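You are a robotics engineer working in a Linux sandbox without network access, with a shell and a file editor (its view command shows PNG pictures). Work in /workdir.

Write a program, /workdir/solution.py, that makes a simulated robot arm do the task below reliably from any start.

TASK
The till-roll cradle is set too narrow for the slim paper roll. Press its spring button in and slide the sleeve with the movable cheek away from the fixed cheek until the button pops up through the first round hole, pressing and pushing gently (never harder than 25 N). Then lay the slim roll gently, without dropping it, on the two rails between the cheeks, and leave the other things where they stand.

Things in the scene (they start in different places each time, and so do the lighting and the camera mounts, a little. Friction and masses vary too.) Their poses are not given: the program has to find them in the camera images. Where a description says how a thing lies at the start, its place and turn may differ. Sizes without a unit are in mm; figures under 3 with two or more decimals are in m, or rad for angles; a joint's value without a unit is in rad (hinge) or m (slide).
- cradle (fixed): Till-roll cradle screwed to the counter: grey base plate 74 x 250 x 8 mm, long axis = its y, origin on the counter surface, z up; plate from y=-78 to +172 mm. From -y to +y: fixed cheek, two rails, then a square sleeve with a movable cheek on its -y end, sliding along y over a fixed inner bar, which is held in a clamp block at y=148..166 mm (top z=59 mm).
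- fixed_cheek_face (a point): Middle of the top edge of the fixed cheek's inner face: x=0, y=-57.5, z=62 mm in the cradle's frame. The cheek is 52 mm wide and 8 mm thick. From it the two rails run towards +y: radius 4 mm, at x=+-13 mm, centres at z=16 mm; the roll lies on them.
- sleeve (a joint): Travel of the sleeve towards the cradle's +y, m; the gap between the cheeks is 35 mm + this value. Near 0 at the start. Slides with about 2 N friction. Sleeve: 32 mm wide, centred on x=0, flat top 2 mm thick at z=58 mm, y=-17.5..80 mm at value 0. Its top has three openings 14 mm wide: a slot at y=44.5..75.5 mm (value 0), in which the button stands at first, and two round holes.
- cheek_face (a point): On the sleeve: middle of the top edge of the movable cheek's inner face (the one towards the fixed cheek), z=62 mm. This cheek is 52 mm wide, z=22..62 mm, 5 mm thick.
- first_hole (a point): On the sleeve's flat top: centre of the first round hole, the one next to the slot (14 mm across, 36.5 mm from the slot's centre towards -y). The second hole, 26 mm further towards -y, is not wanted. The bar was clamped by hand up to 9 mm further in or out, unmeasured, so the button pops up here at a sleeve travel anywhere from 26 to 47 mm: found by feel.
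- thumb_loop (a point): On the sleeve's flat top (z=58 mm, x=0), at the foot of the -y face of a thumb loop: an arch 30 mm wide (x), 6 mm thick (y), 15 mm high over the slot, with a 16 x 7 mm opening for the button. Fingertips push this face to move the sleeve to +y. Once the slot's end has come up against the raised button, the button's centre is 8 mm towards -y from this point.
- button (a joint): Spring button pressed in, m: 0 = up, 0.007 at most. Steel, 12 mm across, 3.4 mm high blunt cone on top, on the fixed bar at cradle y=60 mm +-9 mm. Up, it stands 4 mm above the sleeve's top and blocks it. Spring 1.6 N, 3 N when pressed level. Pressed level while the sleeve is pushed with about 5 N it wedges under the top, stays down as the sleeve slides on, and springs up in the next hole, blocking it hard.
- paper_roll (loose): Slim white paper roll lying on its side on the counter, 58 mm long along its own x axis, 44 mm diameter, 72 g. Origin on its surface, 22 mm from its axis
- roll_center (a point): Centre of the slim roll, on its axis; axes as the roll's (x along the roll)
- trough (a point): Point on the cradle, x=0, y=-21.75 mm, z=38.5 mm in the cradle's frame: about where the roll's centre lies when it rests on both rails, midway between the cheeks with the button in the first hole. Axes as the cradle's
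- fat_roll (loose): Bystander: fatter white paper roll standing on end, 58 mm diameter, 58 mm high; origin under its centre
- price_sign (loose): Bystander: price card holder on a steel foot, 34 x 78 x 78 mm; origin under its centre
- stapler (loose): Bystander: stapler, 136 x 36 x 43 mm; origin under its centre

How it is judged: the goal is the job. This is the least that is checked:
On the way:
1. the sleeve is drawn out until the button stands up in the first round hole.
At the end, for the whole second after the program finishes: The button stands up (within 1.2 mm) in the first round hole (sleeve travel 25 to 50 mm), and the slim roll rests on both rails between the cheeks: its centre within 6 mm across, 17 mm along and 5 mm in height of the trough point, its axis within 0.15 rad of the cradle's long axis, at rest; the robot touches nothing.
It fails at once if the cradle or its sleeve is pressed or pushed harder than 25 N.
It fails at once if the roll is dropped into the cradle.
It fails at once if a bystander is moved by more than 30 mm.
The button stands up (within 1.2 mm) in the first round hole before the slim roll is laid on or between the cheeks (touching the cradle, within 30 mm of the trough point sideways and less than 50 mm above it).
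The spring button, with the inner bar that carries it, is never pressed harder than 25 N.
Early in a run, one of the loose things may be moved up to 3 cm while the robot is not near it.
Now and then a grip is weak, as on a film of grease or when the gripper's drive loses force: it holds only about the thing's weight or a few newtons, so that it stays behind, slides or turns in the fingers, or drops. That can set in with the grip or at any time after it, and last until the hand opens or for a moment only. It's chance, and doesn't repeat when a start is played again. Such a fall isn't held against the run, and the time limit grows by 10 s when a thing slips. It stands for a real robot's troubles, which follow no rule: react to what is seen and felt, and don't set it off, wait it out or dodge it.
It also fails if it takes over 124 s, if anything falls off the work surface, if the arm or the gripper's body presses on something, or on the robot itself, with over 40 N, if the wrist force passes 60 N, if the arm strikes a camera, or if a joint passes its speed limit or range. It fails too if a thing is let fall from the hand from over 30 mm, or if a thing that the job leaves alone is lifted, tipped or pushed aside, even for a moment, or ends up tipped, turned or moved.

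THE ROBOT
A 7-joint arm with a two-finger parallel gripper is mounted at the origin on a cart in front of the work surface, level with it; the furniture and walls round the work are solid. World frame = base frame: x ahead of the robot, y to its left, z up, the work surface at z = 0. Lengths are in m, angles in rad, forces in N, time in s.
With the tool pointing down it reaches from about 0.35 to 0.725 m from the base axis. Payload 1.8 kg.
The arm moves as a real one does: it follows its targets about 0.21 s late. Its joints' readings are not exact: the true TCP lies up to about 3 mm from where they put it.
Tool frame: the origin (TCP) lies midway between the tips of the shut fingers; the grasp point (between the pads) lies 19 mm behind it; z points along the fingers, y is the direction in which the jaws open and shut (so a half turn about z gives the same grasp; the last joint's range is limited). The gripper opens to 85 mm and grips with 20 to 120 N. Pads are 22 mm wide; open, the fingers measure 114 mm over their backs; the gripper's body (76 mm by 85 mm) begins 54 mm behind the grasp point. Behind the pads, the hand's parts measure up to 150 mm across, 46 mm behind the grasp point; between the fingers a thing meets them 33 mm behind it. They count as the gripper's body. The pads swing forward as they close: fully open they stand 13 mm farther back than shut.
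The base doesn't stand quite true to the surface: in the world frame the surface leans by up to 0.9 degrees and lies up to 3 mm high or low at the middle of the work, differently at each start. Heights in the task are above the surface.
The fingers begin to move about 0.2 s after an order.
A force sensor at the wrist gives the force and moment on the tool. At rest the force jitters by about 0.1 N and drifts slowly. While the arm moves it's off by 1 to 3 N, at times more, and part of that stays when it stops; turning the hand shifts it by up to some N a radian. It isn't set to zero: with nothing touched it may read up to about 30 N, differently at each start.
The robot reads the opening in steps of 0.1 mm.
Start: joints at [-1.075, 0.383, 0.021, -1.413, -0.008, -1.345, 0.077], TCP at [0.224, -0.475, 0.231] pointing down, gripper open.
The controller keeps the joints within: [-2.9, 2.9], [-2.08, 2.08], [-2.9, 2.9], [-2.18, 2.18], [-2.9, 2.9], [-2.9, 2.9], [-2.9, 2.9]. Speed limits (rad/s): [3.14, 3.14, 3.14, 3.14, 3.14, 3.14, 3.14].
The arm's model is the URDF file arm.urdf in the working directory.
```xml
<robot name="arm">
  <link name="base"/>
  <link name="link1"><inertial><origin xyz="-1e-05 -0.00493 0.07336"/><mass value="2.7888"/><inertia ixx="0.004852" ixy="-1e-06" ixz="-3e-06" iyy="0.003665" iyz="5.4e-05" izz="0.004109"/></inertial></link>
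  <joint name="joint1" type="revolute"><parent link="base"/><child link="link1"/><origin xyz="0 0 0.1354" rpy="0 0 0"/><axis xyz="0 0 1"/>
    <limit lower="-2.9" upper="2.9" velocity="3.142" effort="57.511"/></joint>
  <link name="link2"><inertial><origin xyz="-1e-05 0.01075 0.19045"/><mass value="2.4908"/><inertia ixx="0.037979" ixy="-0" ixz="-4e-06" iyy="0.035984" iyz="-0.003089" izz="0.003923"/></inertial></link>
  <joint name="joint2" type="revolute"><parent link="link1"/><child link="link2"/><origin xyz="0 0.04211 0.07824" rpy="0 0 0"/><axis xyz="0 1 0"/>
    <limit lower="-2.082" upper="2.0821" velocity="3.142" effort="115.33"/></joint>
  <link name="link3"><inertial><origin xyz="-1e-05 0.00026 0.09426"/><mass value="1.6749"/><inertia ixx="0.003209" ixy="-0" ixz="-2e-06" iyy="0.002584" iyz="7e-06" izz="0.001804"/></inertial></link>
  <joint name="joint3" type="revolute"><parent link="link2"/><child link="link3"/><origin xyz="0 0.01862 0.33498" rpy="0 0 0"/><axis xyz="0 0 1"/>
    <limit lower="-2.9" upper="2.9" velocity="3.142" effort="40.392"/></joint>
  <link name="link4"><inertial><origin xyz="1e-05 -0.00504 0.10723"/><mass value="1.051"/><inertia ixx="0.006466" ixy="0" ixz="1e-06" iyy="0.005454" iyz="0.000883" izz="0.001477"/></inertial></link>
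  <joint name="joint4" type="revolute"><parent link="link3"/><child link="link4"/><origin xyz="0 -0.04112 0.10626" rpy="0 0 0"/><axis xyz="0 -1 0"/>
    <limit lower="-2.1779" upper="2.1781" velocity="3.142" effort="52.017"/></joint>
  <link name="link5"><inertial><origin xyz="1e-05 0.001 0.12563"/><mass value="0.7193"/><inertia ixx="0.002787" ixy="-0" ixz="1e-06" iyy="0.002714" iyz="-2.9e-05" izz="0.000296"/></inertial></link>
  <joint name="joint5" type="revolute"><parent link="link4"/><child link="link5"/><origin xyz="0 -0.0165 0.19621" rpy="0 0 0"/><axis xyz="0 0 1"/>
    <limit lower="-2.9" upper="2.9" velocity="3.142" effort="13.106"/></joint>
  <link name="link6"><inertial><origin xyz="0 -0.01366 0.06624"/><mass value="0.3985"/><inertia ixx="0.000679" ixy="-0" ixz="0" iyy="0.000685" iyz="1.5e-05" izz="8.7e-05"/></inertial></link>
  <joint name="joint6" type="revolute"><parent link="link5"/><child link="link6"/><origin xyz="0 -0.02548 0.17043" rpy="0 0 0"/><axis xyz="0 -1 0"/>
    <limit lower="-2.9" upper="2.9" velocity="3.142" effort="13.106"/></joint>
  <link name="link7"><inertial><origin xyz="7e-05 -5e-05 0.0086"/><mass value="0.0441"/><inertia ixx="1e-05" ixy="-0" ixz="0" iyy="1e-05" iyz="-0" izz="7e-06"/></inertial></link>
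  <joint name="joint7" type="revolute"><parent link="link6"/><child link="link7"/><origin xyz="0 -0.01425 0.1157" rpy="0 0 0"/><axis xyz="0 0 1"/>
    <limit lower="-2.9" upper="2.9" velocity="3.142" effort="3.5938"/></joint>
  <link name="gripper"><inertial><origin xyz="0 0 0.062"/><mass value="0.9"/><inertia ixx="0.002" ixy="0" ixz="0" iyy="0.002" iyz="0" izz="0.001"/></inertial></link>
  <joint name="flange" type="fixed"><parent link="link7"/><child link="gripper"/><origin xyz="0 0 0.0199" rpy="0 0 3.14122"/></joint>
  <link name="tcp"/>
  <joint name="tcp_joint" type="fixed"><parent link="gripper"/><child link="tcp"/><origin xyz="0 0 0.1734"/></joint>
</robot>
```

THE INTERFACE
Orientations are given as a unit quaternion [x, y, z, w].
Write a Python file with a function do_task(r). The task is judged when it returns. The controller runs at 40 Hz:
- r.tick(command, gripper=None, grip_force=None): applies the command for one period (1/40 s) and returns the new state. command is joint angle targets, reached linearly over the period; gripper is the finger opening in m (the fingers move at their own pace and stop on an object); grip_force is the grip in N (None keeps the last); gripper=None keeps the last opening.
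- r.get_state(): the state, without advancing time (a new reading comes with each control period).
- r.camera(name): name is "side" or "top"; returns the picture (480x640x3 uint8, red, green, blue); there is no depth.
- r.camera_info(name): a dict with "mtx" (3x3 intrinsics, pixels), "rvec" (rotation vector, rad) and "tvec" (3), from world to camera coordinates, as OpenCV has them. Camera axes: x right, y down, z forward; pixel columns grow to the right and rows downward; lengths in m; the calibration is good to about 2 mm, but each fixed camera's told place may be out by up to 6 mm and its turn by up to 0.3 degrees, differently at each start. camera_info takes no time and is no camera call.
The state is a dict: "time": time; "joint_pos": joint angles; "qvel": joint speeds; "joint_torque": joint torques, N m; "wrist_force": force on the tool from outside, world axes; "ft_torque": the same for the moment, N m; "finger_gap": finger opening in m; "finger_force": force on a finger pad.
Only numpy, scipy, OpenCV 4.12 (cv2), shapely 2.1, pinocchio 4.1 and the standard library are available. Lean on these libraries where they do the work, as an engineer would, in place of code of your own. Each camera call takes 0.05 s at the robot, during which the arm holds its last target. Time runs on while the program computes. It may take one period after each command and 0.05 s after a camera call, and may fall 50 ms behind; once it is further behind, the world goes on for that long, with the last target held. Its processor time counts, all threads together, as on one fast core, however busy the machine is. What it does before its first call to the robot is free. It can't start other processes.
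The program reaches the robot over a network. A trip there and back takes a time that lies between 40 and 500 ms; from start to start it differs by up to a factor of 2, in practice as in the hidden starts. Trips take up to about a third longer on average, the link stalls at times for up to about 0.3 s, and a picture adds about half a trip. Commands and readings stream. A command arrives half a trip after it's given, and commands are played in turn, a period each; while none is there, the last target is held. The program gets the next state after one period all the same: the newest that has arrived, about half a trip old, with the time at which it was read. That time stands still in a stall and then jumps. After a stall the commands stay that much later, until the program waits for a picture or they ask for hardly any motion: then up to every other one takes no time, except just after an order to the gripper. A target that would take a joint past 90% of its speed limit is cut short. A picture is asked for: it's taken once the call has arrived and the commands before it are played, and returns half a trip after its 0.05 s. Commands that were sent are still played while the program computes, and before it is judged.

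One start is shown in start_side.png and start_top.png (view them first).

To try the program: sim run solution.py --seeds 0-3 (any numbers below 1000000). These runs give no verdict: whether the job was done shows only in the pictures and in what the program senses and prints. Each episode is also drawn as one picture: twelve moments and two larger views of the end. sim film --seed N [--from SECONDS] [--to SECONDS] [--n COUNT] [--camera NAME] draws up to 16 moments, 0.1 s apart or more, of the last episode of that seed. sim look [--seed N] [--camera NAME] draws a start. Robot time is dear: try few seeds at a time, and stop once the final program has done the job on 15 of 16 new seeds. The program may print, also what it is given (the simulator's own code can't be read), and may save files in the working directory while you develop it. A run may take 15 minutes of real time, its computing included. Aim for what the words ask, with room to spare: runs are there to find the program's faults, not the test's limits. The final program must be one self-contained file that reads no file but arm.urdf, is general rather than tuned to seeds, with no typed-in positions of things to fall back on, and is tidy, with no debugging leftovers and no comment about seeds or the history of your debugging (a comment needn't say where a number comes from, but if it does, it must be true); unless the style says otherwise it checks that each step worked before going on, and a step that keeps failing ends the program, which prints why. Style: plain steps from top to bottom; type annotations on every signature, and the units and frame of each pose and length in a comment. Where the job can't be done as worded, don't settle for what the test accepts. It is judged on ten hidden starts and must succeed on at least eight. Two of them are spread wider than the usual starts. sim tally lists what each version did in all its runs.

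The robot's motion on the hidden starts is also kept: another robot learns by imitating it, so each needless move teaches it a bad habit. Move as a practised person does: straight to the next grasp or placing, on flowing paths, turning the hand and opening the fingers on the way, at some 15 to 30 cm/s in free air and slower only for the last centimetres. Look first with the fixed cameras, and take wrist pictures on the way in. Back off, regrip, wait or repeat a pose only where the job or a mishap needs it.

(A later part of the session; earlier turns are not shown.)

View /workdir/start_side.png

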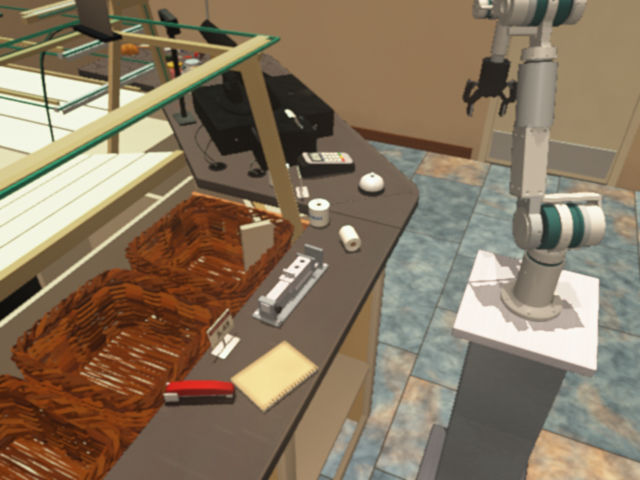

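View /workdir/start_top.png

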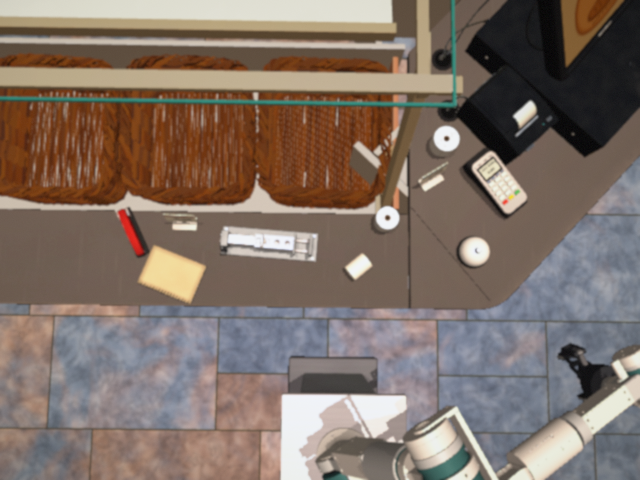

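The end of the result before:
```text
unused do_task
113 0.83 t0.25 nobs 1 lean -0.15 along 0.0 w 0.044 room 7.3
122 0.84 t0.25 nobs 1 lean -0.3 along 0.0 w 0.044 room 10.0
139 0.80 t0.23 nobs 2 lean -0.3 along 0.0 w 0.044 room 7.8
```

```bash
cd /workdir && sim run solution.py --seeds 200-203 2>&1 | tail -60
```

```text
seed 200: ran (34.21 s, 0.89 s of it while the program computed)
  peaks (forces smoothed over 0.04 s; joint_speed as a share of its limit): {'wrist_N': 13.63, 'joint_speed': 0.37}
  printed:
    The button is in the first hole; sleeve travel 36.6 mm.
    The roll lies on the rails.
seed 201: ran (35.31 s, 0.76 s of it while the program computed)
  peaks (forces smoothed over 0.04 s; joint_speed as a share of its limit): {'wrist_N': 13.77, 'joint_speed': 0.3}
  printed:
    The button is in the first hole; sleeve travel 32.3 mm.
    The roll lies on the rails.
seed 202: ran (37.11 s, 0.82 s of it while the program computed)
  peaks (forces smoothed over 0.04 s; joint_speed as a share of its limit): {'wrist_N': 13.22, 'joint_speed': 0.26}
  printed:
    The button is in the first hole; sleeve travel 36.7 mm.
    The roll lies on the rails.
seed 203: ran (41.25 s, 1.07 s of it while the program computed)
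  peaks (forces smoothed over 0.04 s; joint_speed as a share of its limit): {'wrist_N': 13.22, 'joint_speed': 0.46}
  printed:
    The button is in the first hole; sleeve travel 37.8 mm.
    The roll lies on the rails.
seed 200 drawn, picture: /workdir/pics/film_46_200.png
seed 201 drawn, picture: /workdir/pics/film_46_201.png
seed 202 drawn, picture: /workdir/pics/film_46_202.png
seed 203 drawn, picture: /workdir/pics/film_46_203.png
4 run
```

View /workdir/pics/film_46_200.png

View /workdir/pics/film_46_203.png

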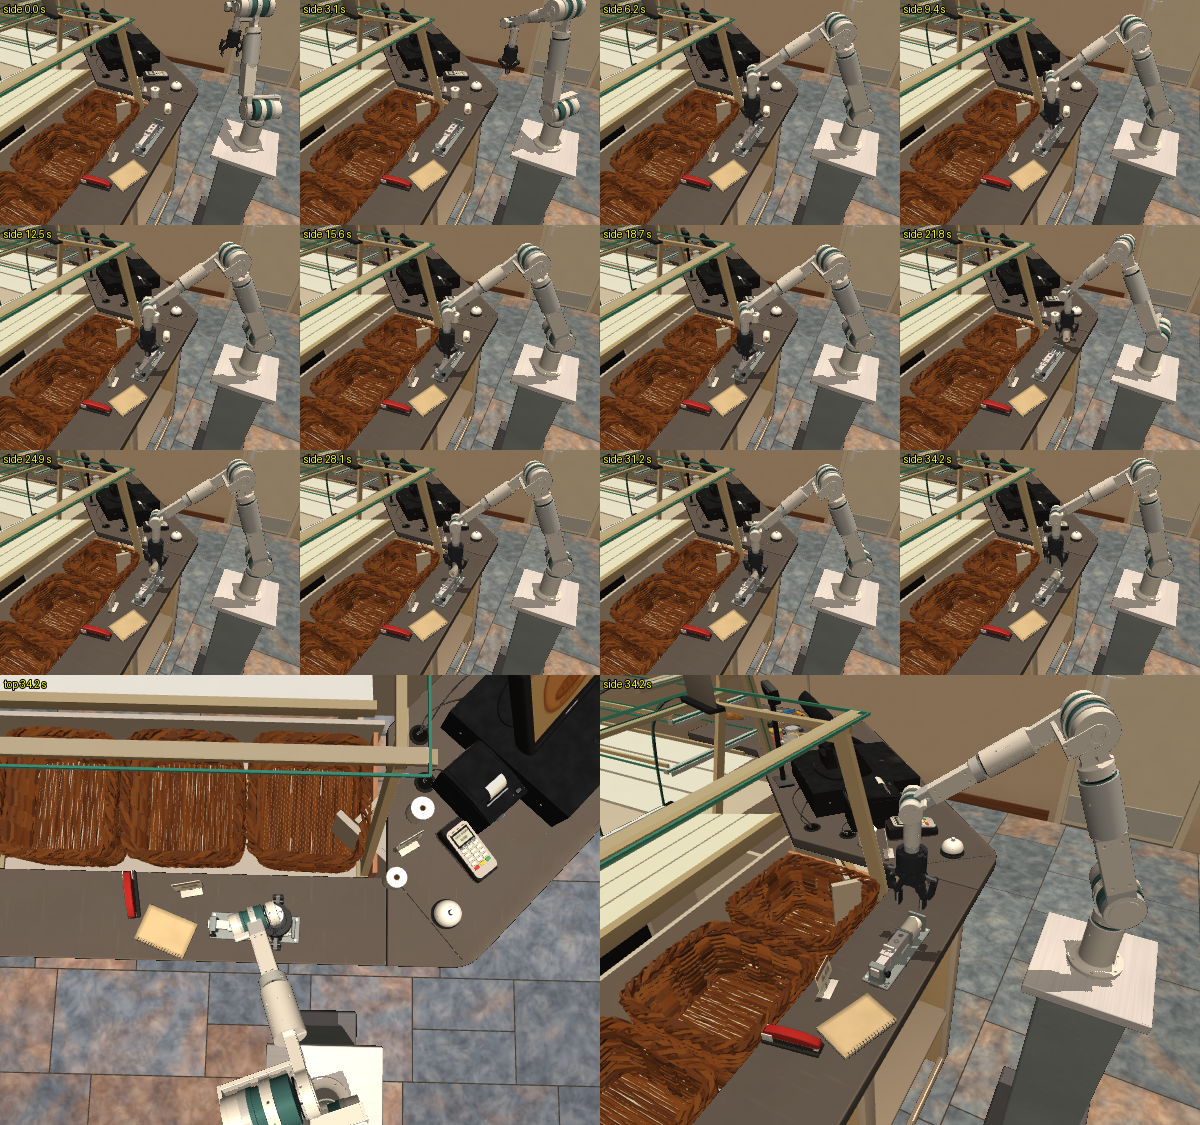

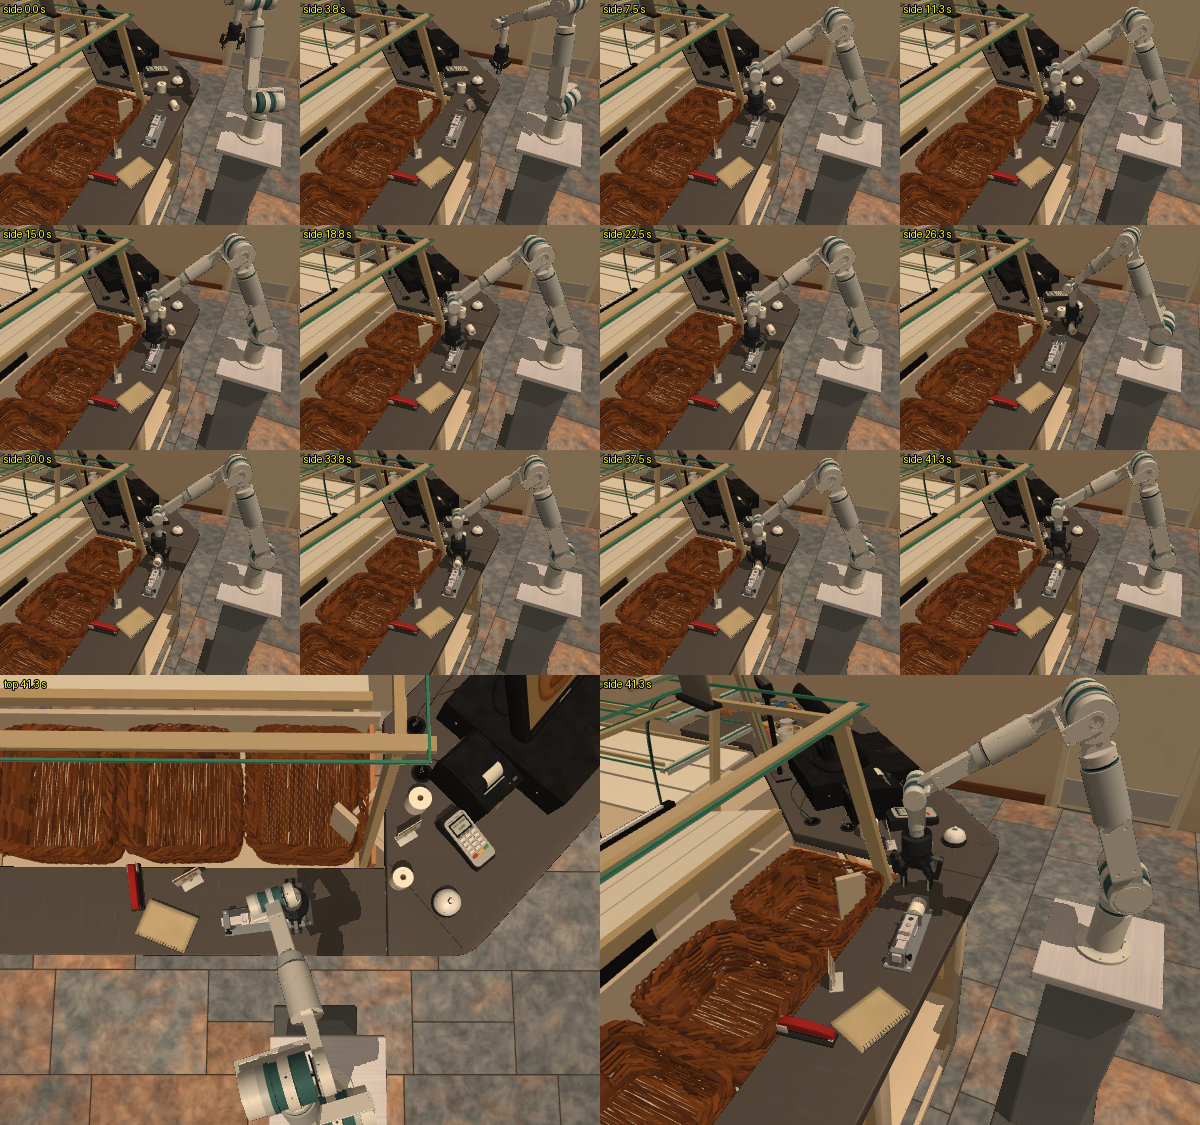

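```bash
cd /workdir && sim run solution.py --seeds 204-207 2>&1 | tail -60
```

```text
seed 204: ran (37.13 s, 1.24 s of it while the program computed)
  peaks (forces smoothed over 0.04 s; joint_speed as a share of its limit): {'wrist_N': 12.86, 'joint_speed': 0.29}
  printed:
    The button is in the first hole; sleeve travel 34.7 mm.
    The roll lies on the rails.
seed 205: ran (36.77 s, 0.88 s of it while the program computed)
  peaks (forces smoothed over 0.04 s; joint_speed as a share of its limit): {'wrist_N': 15.45, 'joint_speed': 0.3}
  printed:
    The button is in the first hole; sleeve travel 42.9 mm.
    The roll lies on the rails.
seed 206: ran (34.06 s, 0.89 s of it while the program computed)
  peaks (forces smoothed over 0.04 s; joint_speed as a share of its limit): {'wrist_N': 14.13, 'joint_speed': 0.26}
  printed:
    The button is in the first hole; sleeve travel 34.9 mm.
    The roll lies on the rails.
seed 207: ran (42.31 s, 0.89 s of it while the program computed)
  peaks (forces smoothed over 0.04 s; joint_speed as a share of its limit): {'wrist_N': 12.35, 'joint_speed': 0.29}
  printed:
    The button is in the first hole; sleeve travel 36.1 mm.
    The roll lies on the rails.
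seed 204 drawn, picture: /workdir/pics/film_50_204.png
seed 205 drawn, picture: /workdir/pics/film_50_205.png
seed 206 drawn, picture: /workdir/pics/film_50_206.png
seed 207 drawn, picture: /workdir/pics/film_50_207.png
4 run
```

```bash
cd /workdir && sim run solution.py --seeds 208-211 2>&1 | tail -60
```

```text
seed 208: ran (33.67 s, 0.78 s of it while the program computed)
  peaks (forces smoothed over 0.04 s; joint_speed as a share of its limit): {'wrist_N': 14.26, 'joint_speed': 0.37}
  printed:
    The button is in the first hole; sleeve travel 44.9 mm.
    The roll lies on the rails.
seed 209: ran (32.57 s, 0.94 s of it while the program computed)
  peaks (forces smoothed over 0.04 s; joint_speed as a share of its limit): {'wrist_N': 14.85, 'joint_speed': 0.52}
  printed:
    The button is in the first hole; sleeve travel 40.4 mm.
    The roll lies on the rails.
seed 210: ran (39.38 s, 0.93 s of it while the program computed)
  peaks (forces smoothed over 0.04 s; joint_speed as a share of its limit): {'wrist_N': 13.02, 'joint_speed': 0.24}
  printed:
    The button is in the first hole; sleeve travel 36.2 mm.
    The roll lies on the rails.
seed 211: ran (35.55 s, 0.79 s of it while the program computed)
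  peaks (forces smoothed over 0.04 s; joint_speed as a share of its limit): {'wrist_N': 14.42, 'joint_speed': 0.51}
  printed:
    The button is in the first hole; sleeve travel 37.3 mm.
    The roll lies on the rails.
seed 208 drawn, picture: /workdir/pics/film_54_208.png
seed 209 drawn, picture: /workdir/pics/film_54_209.png
seed 210 drawn, picture: /workdir/pics/film_54_210.png
seed 211 drawn, picture: /workdir/pics/film_54_211.png
4 run
```

```bash
cd /workdir && sim run solution.py --seeds 212-215 2>&1 | tail -60
```

```text
seed 212: ran (35.69 s, 0.92 s of it while the program computed)
  peaks (forces smoothed over 0.04 s; joint_speed as a share of its limit): {'wrist_N': 16.24, 'joint_speed': 0.31}
  printed:
    The button is in the first hole; sleeve travel 38.2 mm.
    The roll lies on the rails.
seed 213: ran (72.23 s, 1.57 s of it while the program computed)
  peaks (forces smoothed over 0.04 s; joint_speed as a share of its limit): {'wrist_N': 12.27, 'joint_speed': 0.36}
  printed:
    The button is in the first hole; sleeve travel 36.6 mm.
    Mishap: the fingers did not close on the roll.
    Mishap: the roll slipped out of the fingers.
    Mishap: the fingers did not close on the roll.
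    Mishap: the roll slipped out of the fingers.
    Mishap: the roll is not seen lying on the rails.
    Stopped: the roll could not be brought onto the rails.
seed 214: ran (43.13 s, 0.93 s of it while the program computed)
  peaks (forces smoothed over 0.04 s; joint_speed as a share of its limit): {'wrist_N': 14.18, 'joint_speed': 0.31}
  printed:
    The button is in the first hole; sleeve travel 34.6 mm.
    The roll lies on the rails.
seed 215: ran (44.33 s, 1.04 s of it while the program computed)
  peaks (forces smoothed over 0.04 s; joint_speed as a share of its limit): {'wrist_N': 12.02, 'joint_speed': 0.44}
  printed:
    The button is in the first hole; sleeve travel 35.1 mm.
    The roll lies on the rails.
seed 212 drawn, picture: /workdir/pics/film_58_212.png
seed 213 drawn, picture: /workdir/pics/film_58_213.png
seed 214 drawn, picture: /workdir/pics/film_58_214.png
seed 215 drawn, picture: /workdir/pics/film_58_215.png
4 run
```

View /workdir/pics/film_58_213.png

```bash
cd /workdir && sim film --seed 213 --from 22 --to 34 --n 16 --camera side; sim tally | tail -4
```

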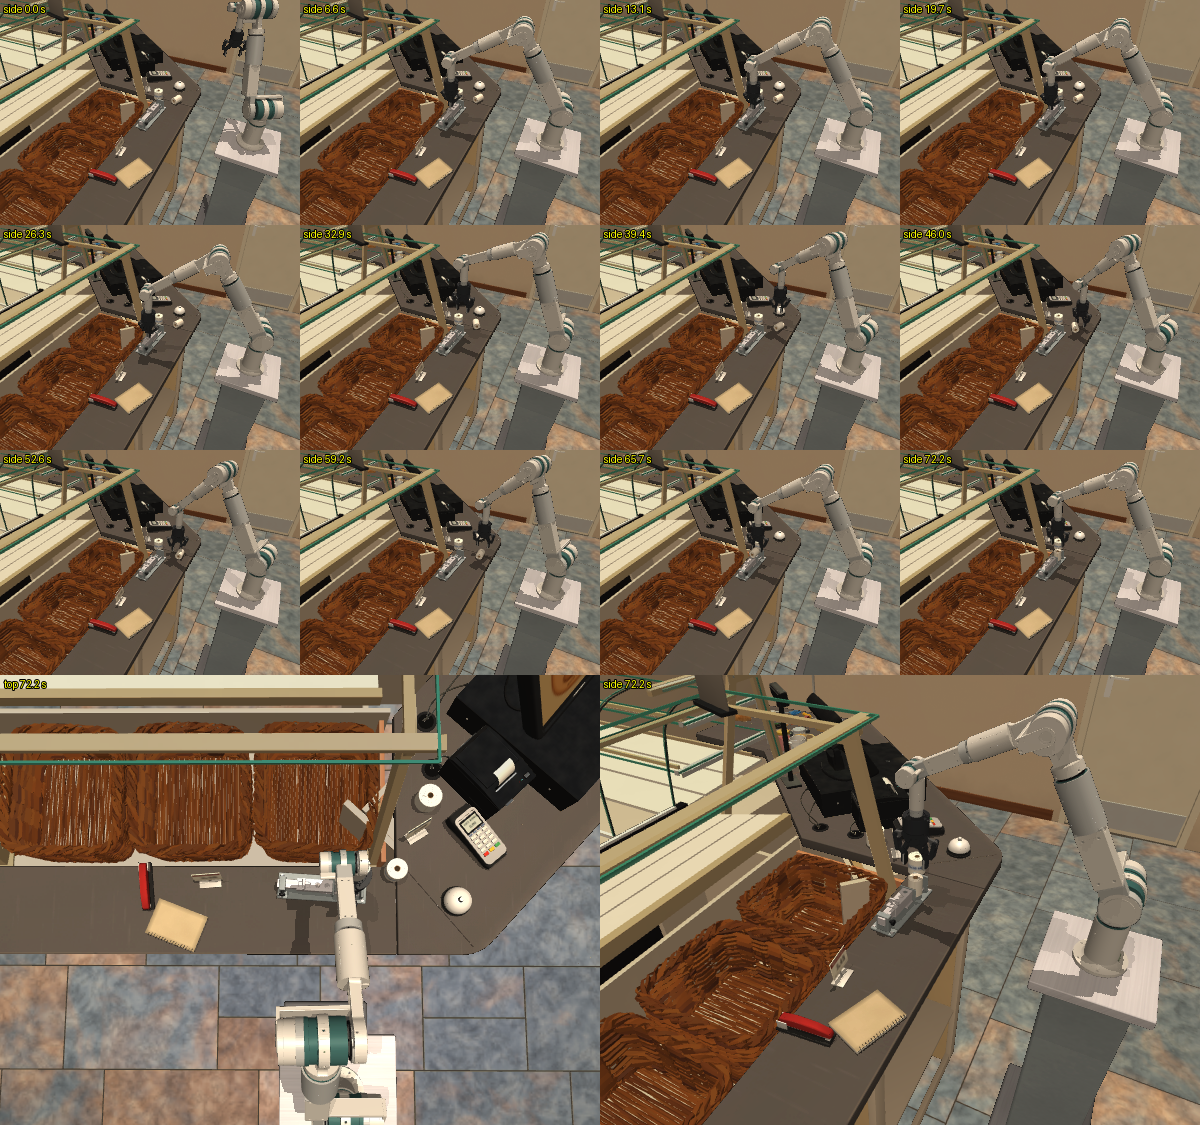

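```text
picture: /workdir/pics/part_1_213.png
version 17, dev/run.py: 1 runs, on seeds 13; peak wrist force 15 N, highest fall 136 mm, largest shift of a thing to be left alone 0 mm
version 18, dev/run.py: 1 runs, on seeds 14; peak wrist force 16 N, highest fall 0 mm, largest shift of a thing to be left alone 0 mm
version 19, dev/run.py: 1 runs, on seeds 15; peak wrist force 20 N, highest fall 4 mm, largest shift of a thing to be left alone 0 mm
version 20, solution.py as it stands: 16 runs, on seeds 200-215; peak wrist force 16 N, highest fall 9 mm, largest shift of a thing to be left alone 0 mm
```

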